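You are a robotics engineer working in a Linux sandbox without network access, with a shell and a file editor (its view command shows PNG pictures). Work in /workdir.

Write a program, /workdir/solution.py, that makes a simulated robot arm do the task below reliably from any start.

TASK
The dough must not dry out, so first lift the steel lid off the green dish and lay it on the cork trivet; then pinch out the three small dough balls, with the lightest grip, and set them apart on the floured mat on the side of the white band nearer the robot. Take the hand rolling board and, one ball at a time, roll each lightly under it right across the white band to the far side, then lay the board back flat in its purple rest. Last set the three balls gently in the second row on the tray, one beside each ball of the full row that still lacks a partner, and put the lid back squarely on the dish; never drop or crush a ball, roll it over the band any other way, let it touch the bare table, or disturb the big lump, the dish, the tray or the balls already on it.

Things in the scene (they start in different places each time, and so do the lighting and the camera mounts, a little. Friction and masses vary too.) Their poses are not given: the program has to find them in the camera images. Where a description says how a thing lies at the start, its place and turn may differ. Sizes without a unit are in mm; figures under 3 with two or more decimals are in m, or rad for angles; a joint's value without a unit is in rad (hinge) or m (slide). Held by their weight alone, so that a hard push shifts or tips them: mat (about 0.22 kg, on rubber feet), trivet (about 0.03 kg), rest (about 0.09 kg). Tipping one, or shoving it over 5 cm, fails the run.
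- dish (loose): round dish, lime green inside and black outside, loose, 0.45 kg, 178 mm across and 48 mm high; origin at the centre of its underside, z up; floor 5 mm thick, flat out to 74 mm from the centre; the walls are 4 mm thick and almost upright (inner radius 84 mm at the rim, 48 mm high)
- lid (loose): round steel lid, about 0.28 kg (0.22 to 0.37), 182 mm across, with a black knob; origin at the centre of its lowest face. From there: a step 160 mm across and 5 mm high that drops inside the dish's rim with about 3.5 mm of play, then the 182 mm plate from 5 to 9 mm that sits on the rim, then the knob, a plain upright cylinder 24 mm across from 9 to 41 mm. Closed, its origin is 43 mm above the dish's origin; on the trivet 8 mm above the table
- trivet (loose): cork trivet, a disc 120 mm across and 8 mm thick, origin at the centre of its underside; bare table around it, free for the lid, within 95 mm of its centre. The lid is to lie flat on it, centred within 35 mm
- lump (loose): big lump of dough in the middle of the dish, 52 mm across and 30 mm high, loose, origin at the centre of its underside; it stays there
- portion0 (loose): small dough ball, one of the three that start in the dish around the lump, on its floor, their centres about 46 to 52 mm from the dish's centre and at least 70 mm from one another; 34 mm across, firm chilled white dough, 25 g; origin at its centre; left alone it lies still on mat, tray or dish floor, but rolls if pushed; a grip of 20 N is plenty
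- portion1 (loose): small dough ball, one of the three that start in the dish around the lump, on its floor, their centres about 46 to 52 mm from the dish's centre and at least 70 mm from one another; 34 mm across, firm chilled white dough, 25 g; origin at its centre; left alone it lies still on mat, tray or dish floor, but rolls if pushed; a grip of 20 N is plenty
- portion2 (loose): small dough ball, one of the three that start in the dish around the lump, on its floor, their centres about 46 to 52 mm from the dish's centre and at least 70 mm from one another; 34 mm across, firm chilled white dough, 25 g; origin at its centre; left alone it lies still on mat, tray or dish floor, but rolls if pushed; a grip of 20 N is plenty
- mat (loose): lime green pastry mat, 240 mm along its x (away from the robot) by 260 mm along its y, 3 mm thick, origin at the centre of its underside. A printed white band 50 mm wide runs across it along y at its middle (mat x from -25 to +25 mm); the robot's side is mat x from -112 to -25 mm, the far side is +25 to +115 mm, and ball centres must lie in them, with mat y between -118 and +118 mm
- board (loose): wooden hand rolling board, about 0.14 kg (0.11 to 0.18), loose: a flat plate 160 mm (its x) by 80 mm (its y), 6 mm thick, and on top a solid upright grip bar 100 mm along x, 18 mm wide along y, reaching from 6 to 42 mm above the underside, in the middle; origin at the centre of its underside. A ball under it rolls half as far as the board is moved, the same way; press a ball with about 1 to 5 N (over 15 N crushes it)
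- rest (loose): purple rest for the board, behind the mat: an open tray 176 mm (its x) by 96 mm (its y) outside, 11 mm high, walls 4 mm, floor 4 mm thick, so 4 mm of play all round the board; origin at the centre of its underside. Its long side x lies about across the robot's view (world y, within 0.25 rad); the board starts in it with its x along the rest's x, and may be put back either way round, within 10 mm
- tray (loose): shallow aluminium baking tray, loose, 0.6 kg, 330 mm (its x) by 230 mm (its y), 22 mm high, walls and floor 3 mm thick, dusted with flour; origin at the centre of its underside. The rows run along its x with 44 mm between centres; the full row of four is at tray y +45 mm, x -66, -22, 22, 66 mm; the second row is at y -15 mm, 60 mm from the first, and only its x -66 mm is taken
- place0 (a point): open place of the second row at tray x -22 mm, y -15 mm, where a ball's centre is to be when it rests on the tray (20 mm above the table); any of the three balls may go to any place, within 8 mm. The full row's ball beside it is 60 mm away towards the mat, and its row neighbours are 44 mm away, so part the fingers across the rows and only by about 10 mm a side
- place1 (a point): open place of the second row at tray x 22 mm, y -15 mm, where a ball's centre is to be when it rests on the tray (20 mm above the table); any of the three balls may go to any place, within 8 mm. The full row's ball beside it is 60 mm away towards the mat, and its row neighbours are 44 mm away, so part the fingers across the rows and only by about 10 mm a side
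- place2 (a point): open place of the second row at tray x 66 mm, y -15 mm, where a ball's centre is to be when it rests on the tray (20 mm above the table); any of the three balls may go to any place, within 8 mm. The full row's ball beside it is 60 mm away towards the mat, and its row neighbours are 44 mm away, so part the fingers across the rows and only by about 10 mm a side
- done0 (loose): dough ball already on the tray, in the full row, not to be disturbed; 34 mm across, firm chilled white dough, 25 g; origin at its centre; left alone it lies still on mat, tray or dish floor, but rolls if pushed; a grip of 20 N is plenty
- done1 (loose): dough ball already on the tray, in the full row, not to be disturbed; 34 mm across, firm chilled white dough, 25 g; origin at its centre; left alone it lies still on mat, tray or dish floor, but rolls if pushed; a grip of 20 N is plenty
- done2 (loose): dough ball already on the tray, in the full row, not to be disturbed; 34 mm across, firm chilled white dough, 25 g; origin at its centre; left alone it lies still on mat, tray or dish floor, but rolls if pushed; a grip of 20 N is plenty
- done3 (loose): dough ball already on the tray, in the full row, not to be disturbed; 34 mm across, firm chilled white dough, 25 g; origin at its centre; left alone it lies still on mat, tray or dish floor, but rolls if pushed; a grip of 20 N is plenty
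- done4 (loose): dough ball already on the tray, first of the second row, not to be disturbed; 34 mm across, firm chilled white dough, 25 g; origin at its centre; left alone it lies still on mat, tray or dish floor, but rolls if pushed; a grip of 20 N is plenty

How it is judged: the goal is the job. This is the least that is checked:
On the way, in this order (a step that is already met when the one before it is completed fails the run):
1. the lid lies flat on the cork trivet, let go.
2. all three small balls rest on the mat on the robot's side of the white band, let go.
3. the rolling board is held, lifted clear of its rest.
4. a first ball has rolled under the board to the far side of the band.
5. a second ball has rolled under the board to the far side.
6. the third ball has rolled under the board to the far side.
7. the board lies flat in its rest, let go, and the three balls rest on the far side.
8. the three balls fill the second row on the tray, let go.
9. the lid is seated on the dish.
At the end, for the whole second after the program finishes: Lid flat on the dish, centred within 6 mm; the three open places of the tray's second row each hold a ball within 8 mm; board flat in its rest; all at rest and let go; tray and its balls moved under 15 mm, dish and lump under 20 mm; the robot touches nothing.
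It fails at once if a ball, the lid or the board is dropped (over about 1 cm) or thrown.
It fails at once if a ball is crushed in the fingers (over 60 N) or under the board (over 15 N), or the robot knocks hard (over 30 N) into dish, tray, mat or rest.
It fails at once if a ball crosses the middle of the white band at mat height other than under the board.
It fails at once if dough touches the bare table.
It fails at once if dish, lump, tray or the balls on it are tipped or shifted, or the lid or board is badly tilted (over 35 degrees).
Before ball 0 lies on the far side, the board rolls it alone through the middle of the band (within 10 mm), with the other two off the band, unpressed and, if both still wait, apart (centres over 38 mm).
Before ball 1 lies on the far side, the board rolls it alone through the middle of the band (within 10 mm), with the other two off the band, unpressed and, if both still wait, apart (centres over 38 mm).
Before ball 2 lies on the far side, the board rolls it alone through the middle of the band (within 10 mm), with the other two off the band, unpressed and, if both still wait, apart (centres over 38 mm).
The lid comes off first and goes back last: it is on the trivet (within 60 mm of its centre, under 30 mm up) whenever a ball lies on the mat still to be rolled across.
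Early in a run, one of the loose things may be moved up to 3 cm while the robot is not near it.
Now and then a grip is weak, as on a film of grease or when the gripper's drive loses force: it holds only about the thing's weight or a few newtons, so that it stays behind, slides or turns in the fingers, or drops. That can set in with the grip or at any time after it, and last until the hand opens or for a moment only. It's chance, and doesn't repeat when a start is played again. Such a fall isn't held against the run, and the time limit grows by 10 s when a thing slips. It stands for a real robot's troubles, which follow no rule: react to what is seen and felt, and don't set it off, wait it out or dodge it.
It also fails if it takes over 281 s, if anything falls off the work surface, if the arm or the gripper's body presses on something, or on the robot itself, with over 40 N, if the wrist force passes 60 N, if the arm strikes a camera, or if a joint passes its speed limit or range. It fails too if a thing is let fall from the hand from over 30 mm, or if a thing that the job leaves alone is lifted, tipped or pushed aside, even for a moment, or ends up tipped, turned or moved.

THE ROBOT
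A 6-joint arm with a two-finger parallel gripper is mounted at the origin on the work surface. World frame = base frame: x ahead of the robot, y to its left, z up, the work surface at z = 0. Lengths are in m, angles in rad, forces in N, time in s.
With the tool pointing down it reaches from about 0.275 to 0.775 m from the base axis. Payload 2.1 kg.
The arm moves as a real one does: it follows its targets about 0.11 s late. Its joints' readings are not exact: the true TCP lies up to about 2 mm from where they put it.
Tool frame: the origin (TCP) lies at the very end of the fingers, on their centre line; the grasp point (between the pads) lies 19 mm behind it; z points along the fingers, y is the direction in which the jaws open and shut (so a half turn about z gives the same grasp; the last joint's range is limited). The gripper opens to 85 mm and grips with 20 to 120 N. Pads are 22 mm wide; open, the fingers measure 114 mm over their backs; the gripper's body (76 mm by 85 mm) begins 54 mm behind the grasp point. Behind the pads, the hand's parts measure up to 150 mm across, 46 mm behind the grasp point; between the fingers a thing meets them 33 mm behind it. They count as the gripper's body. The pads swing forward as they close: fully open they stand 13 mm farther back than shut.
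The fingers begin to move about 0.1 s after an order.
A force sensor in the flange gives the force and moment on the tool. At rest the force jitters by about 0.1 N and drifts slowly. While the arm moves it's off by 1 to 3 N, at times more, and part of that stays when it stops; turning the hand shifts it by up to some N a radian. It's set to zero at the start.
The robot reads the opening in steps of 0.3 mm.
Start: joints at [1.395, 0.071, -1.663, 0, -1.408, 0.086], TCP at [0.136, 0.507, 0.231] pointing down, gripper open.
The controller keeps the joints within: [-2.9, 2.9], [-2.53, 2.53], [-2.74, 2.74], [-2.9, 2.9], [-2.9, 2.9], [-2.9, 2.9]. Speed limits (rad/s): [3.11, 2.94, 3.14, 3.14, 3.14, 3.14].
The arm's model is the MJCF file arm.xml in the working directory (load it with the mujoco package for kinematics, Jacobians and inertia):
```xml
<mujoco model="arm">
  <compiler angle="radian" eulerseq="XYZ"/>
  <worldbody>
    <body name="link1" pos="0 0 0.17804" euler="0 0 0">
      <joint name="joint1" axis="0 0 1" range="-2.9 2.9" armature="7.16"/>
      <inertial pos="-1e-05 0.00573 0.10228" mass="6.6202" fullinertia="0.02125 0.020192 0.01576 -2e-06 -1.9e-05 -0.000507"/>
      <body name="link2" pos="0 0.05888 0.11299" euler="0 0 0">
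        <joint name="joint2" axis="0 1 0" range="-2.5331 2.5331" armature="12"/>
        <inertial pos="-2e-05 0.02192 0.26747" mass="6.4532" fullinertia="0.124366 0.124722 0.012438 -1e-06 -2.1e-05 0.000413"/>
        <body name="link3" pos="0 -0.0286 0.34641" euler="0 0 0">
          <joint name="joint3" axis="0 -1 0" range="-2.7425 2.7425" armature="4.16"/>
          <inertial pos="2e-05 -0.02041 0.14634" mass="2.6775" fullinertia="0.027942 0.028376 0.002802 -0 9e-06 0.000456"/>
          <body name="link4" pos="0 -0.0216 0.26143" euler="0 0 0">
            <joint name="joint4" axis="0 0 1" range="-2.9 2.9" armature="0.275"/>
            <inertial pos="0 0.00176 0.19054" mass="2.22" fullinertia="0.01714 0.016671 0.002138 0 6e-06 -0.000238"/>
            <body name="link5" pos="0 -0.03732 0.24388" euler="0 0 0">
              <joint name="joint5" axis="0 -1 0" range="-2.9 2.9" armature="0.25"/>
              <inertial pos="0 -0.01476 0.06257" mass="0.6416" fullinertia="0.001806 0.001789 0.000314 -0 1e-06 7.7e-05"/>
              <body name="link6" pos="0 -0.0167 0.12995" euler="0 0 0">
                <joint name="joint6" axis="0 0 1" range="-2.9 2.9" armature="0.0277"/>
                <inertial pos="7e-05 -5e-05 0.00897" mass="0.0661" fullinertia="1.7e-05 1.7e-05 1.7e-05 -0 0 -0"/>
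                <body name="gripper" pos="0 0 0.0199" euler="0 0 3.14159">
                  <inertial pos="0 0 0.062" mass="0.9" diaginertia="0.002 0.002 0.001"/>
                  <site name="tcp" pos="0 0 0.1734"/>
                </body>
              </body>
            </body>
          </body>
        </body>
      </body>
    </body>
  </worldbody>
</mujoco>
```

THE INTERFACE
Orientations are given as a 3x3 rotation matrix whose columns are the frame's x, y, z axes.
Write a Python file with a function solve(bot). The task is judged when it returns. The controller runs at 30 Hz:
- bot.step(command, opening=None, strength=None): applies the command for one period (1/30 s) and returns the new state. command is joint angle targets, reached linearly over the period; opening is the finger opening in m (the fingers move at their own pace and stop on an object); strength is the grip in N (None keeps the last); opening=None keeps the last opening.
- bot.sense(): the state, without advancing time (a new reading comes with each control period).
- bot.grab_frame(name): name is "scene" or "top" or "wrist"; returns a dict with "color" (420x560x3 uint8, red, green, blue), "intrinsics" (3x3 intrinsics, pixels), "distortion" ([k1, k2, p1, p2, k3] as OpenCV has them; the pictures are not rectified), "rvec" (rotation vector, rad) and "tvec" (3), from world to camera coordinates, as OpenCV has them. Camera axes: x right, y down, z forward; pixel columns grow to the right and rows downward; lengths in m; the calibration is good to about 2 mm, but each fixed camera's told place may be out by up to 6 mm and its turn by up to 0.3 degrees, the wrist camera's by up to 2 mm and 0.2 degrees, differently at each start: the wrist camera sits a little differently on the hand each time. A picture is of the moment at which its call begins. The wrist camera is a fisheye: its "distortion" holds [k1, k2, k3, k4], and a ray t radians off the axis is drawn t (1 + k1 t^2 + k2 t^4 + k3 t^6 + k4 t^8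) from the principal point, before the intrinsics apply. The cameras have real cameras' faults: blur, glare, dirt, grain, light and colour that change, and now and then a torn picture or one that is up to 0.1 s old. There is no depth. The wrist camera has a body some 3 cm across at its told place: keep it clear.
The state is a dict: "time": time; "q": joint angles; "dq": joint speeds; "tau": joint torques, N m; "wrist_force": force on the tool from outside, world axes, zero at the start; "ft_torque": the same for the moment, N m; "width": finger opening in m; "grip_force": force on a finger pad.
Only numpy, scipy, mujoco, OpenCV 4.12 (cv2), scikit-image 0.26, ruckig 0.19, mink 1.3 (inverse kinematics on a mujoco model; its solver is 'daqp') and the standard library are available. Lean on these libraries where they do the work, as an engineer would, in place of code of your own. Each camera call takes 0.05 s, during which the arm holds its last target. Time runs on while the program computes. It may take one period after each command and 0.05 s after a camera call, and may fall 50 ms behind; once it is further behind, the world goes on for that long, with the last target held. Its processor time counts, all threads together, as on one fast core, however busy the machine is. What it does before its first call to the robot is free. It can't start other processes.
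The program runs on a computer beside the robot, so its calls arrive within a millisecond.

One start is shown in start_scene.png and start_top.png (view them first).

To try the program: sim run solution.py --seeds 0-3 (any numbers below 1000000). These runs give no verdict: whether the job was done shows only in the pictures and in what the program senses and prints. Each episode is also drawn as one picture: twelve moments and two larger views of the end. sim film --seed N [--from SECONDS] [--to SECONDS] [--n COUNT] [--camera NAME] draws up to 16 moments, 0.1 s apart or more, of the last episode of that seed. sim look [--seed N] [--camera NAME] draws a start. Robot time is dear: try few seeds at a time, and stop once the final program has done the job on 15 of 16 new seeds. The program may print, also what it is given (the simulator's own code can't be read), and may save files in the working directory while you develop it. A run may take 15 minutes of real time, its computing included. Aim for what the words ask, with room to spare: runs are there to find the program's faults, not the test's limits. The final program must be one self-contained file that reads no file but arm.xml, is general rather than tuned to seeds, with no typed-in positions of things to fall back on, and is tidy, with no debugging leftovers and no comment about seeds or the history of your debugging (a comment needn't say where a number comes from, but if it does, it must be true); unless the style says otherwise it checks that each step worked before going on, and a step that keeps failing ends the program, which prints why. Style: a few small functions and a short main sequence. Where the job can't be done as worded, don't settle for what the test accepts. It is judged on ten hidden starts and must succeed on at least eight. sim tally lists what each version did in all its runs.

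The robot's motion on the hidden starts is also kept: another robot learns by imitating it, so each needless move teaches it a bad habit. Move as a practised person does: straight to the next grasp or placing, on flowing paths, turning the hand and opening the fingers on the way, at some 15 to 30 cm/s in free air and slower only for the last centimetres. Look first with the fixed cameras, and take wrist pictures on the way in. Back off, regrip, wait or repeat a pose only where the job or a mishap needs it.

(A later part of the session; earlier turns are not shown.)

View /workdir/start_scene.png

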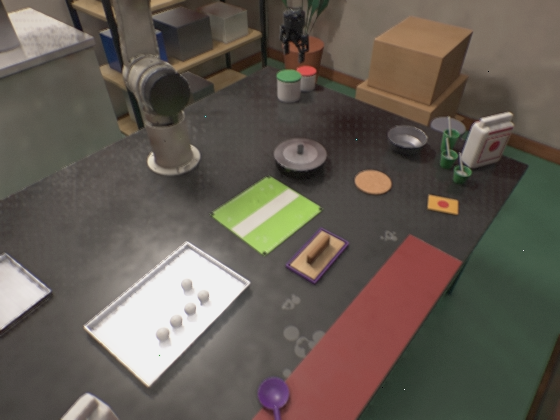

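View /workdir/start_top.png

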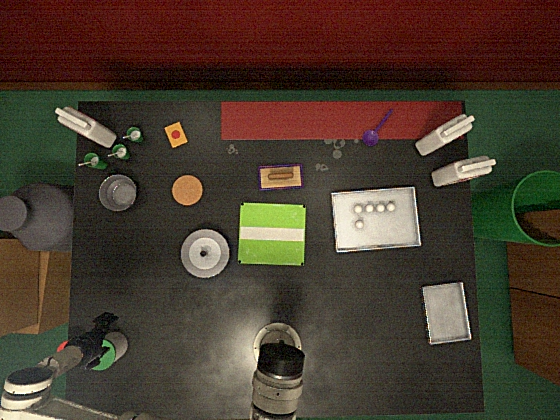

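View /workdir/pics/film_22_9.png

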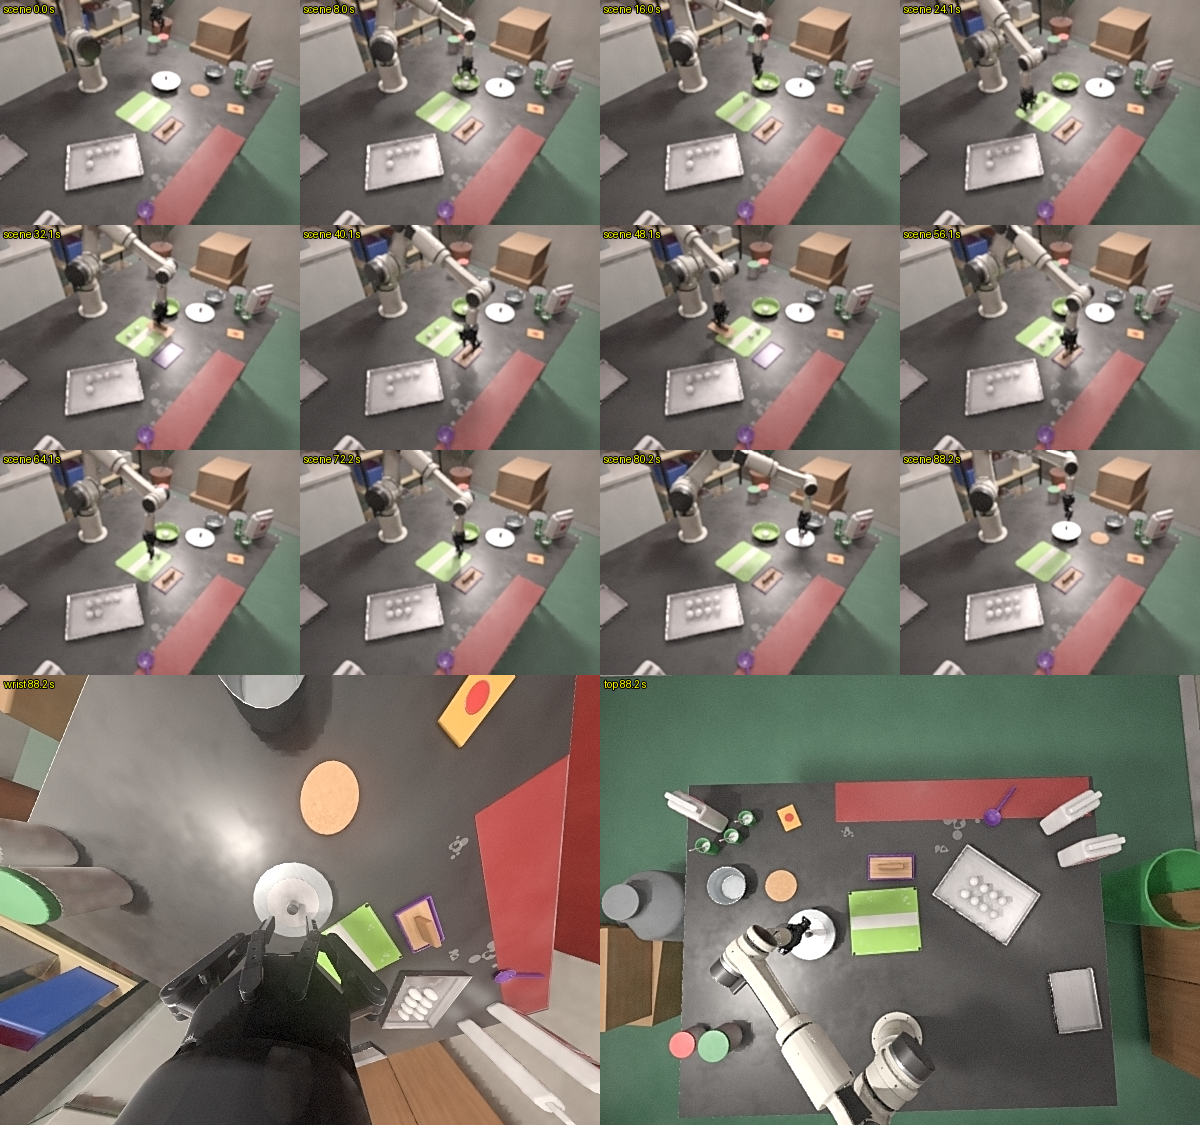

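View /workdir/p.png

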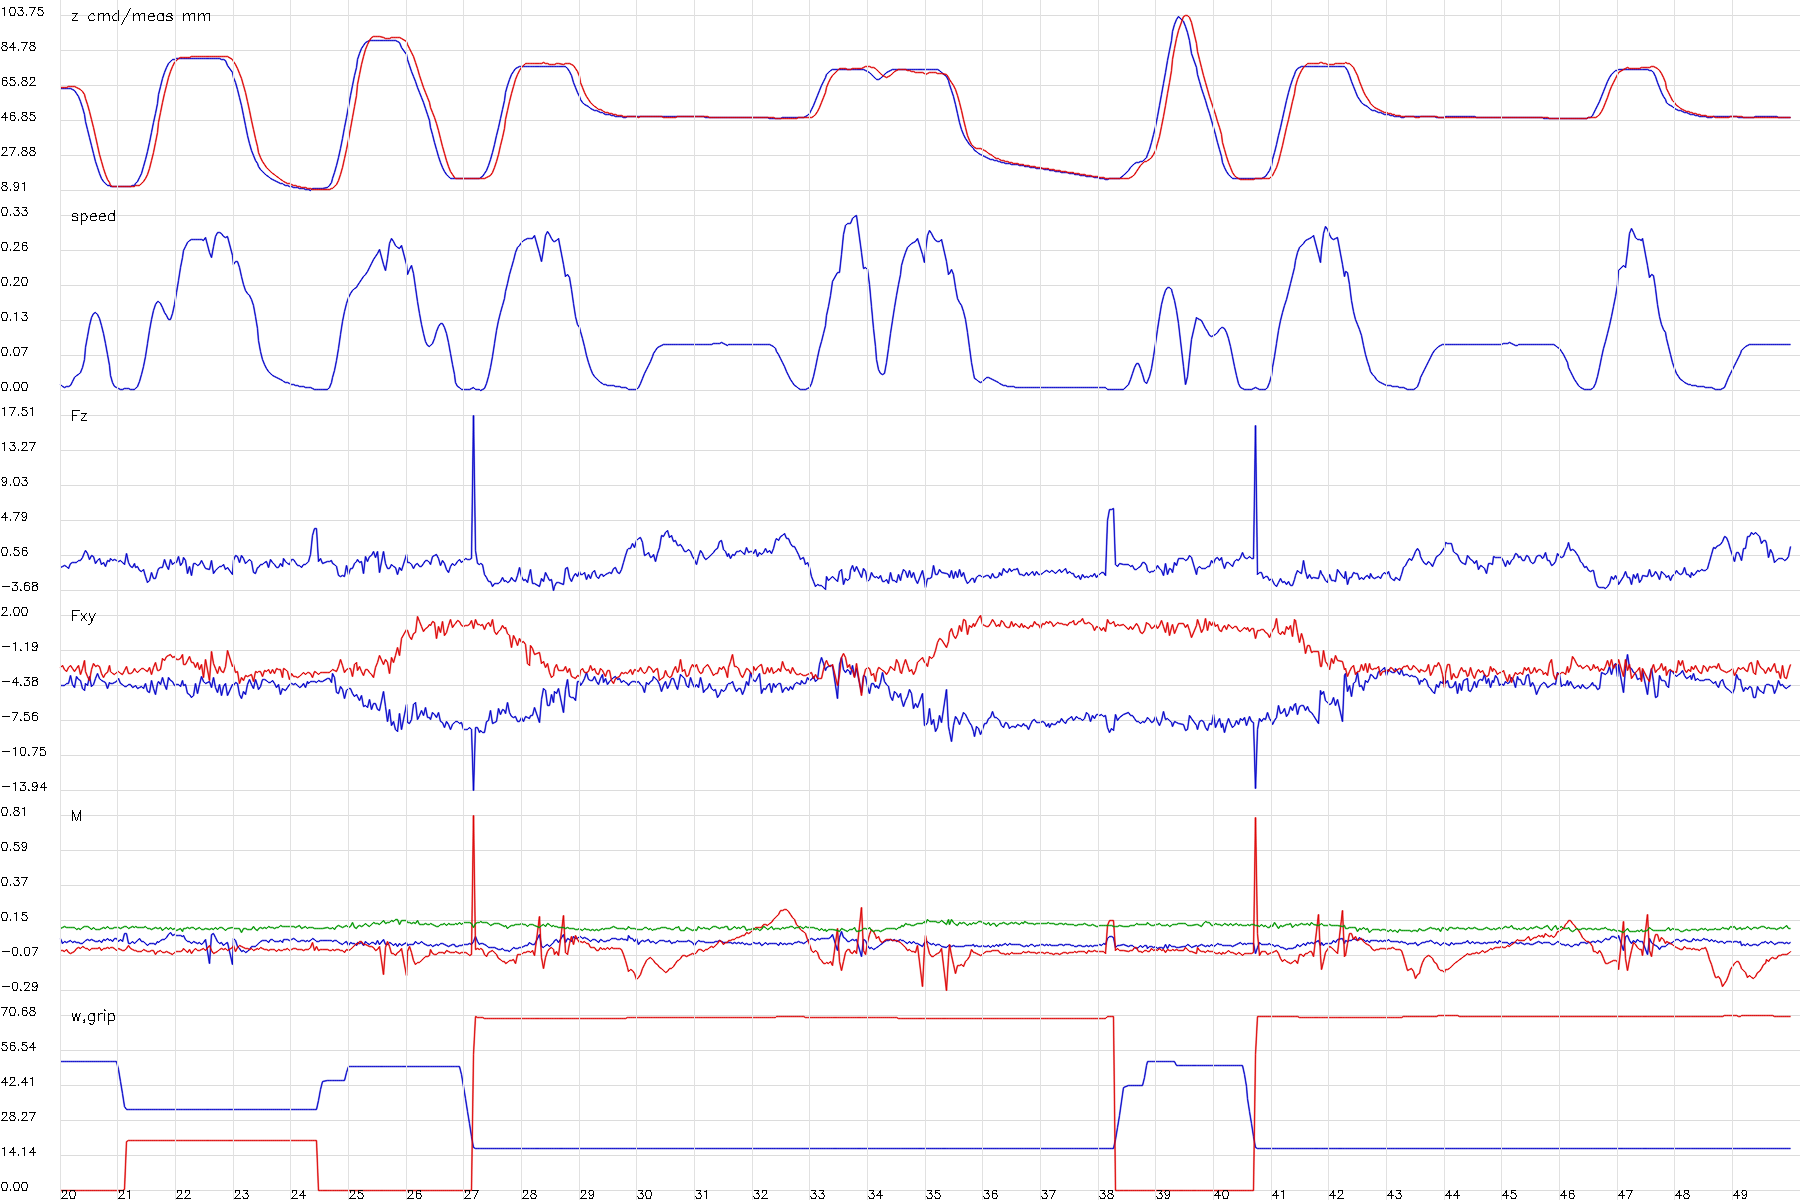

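```bash
cd /workdir; python - <<'E'
import pickle,numpy as np,cv2,sys
sys.path.insert(0,'dev'); from probe import fk
for r in (8,9,10,11):
    log,st=pickle.load(open(f'data/r{r}.pkl','rb')); L=[]
    for n,s,f in log:
        if n!='wrist': continue
        R=cv2.Rodrigues(np.array(f['rvec']))[0]; c=-R.T@np.ravel(f['tvec']); p,T=fk(s['q']); L.append((s['time'],*(T.T@(c-p)*1e3)))
    L=np.array(L); m=np.median(L[:,1:],0); e=np.linalg.norm(L[:,1:]-m,axis=1); print(r,m.round(1),len(L),[(round(t,2),round(x,1)) for t,x in zip(L[:,0].tolist(),e.tolist()) if x>.5])
E
for s in 8 11; do grep -E "rest|board" data/r$s.txt | grep -v free; done; python dev/showt.py 9 6.68,7.07,19.50,38.37,56.35,70.73,76.22,59.98,63.83
```

View /workdir/m.png

```text
8 [  81.2   15.8 -143. ] 57 [(50.27, 9.4)]
9 [  81.2   15.8 -143. ] 67 [(7.07, 12.2), (9.78, 15.5), (10.0, 6.8), (16.1, 7.8), (19.5, 6.7), (19.68, 5.4), (33.4, 11.8), (53.08, 1.9), (81.73, 18.3)]
10 [  81.2   15.8 -143. ] 55 [(25.06, 9.0), (69.78, 15.4)]
11 [  81.2   15.8 -143. ] 59 []
   23.95 spot rest    686.3  106.9 yaw  1.365 off 15.3 dz   0.0 q 0.54 d 0.21 hyaw 2.20  
   23.95 spot board   692.5  103.5 yaw  1.360 off  8.3 dz   0.0 q 0.56 d 0.22 hyaw 2.20  
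   24.33 spot rest    692.8  106.6 yaw  1.362 off  9.7 dz  -0.0 q 0.91 d 0.09 hyaw 1.75  
   24.33 spot board   693.8  105.5 yaw  1.358 off  8.3 dz  -0.0 q 0.89 d 0.09 hyaw 1.75  
   25.65 GRASP board w 16.9 yaw 1.36
   26.78 spot board   538.4  139.6 yaw  0.757 off  1.0 dz  -0.0 q 0.47 d 0.08 hyaw 0.75  
   27.20 spot board   424.5  162.5 yaw  0.315 off  0.4 dz  -0.0 q 0.51 d 0.08 hyaw 0.30  
   28.48 TOUCH board gap 0.1 offset 1.2-0.0j -11.0
   32.25 spot board   525.4  170.4 yaw -0.008 off  3.7 dz  -0.0 q 0.48 d 0.08 hyaw -0.01  
   32.63 spot board   428.5  128.0 yaw -0.001 off  3.5 dz  -0.0 q 0.50 d 0.08 hyaw -0.00  
   33.88 TOUCH board gap 0.2 offset 0.8+0.2j -11.0
   37.55 spot board   532.3   91.8 yaw -0.000 off  0.3 dz  -0.0 q 0.56 d 0.08 hyaw -0.00  
   37.97 spot board   426.7   55.3 yaw  0.001 off  0.4 dz  -0.0 q 0.55 d 0.08 hyaw -0.00  
   39.22 TOUCH board gap 0.3 offset 0.8+0.1j -11.0
   43.08 spot board   600.4   48.8 yaw  0.406 off  0.5 dz  -0.0 q 0.60 d 0.08 hyaw 0.40  
   43.47 spot board   656.7   77.4 yaw  0.966 off  0.2 dz  -0.0 q 0.61 d 0.08 hyaw 0.96  
   44.28 TOUCH board gap 7.0 offset 1.2+0.5j -11.0
   44.68 spot board   699.8   99.7 yaw  1.403 off  0.2 dz  -0.0 q 0.63 d 0.08 hyaw 1.40  
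   45.90 TOUCH board gap 1.0 offset 1.1+0.5j -11.0
   46.10 spot board   703.4   98.7 yaw  1.408 off  2.5 dz   0.0 q 0.62 d 0.08 hyaw 1.40  
   46.27 CONFIRM board 3.6
   26.71 spot rest    697.6  -88.3 yaw  1.744 off  4.1 dz  -0.0 q 0.51 d 0.22 hyaw 2.05  
   26.71 spot board   709.8  -86.3 yaw  1.761 off  9.8 dz  -0.0 q 0.58 d 0.23 hyaw 2.05  
   27.09 spot rest    705.1  -87.6 yaw  1.743 off  5.7 dz   0.0 q 0.68 d 0.12 hyaw 1.87  
   27.09 spot board   706.1  -87.5 yaw  1.734 off  6.6 dz   0.0 q 0.68 d 0.13 hyaw 1.87  
   28.34 GRASP board w 16.9 yaw 1.73
   29.51 spot board   553.6  -33.7 yaw  0.902 off  7.1 dz  -0.0 q 0.43 d 0.08 hyaw 0.90  
   29.93 spot board   439.0   14.0 yaw  0.335 off  6.2 dz  -0.0 q 0.46 d 0.08 hyaw 0.33  
   31.11 TOUCH board gap 0.6 offset 1.1-0.8j -11.0
   34.81 spot board   545.9   17.9 yaw -0.056 off  1.7 dz  -0.0 q 0.57 d 0.08 hyaw -0.05  
   35.23 spot board   441.2  -18.0 yaw -0.052 off  2.2 dz  -0.0 q 0.62 d 0.08 hyaw -0.05  
   36.38 TOUCH board gap 0.8 offset 1.6-1.1j -11.0
   40.39 spot board   442.7  -88.8 yaw -0.049 off  0.4 dz  -0.0 q 0.54 d 0.08 hyaw -0.06  
   41.54 TOUCH board gap 0.8 offset 1.8-1.5j -11.0
   45.58 spot board   622.1 -106.9 yaw  0.697 off  0.6 dz  -0.0 q 0.60 d 0.08 hyaw 0.69  
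   45.99 spot board   668.7  -93.7 yaw  1.307 off  0.0 dz  -0.0 q 0.66 d 0.08 hyaw 1.30  
   46.81 TOUCH board gap 7.0 offset 1.9-0.8j -11.0
   47.21 spot board   699.6  -84.4 yaw  1.741 off  0.5 dz  -0.0 q 0.62 d 0.08 hyaw 1.73  
   48.49 TOUCH board gap 0.5 offset 2.3-1.1j -11.0
   48.69 spot board   701.5  -84.5 yaw  1.737 off  0.6 dz  -0.0 q 0.61 d 0.08 hyaw 1.73  
   48.86 CONFIRM board 1.6
```

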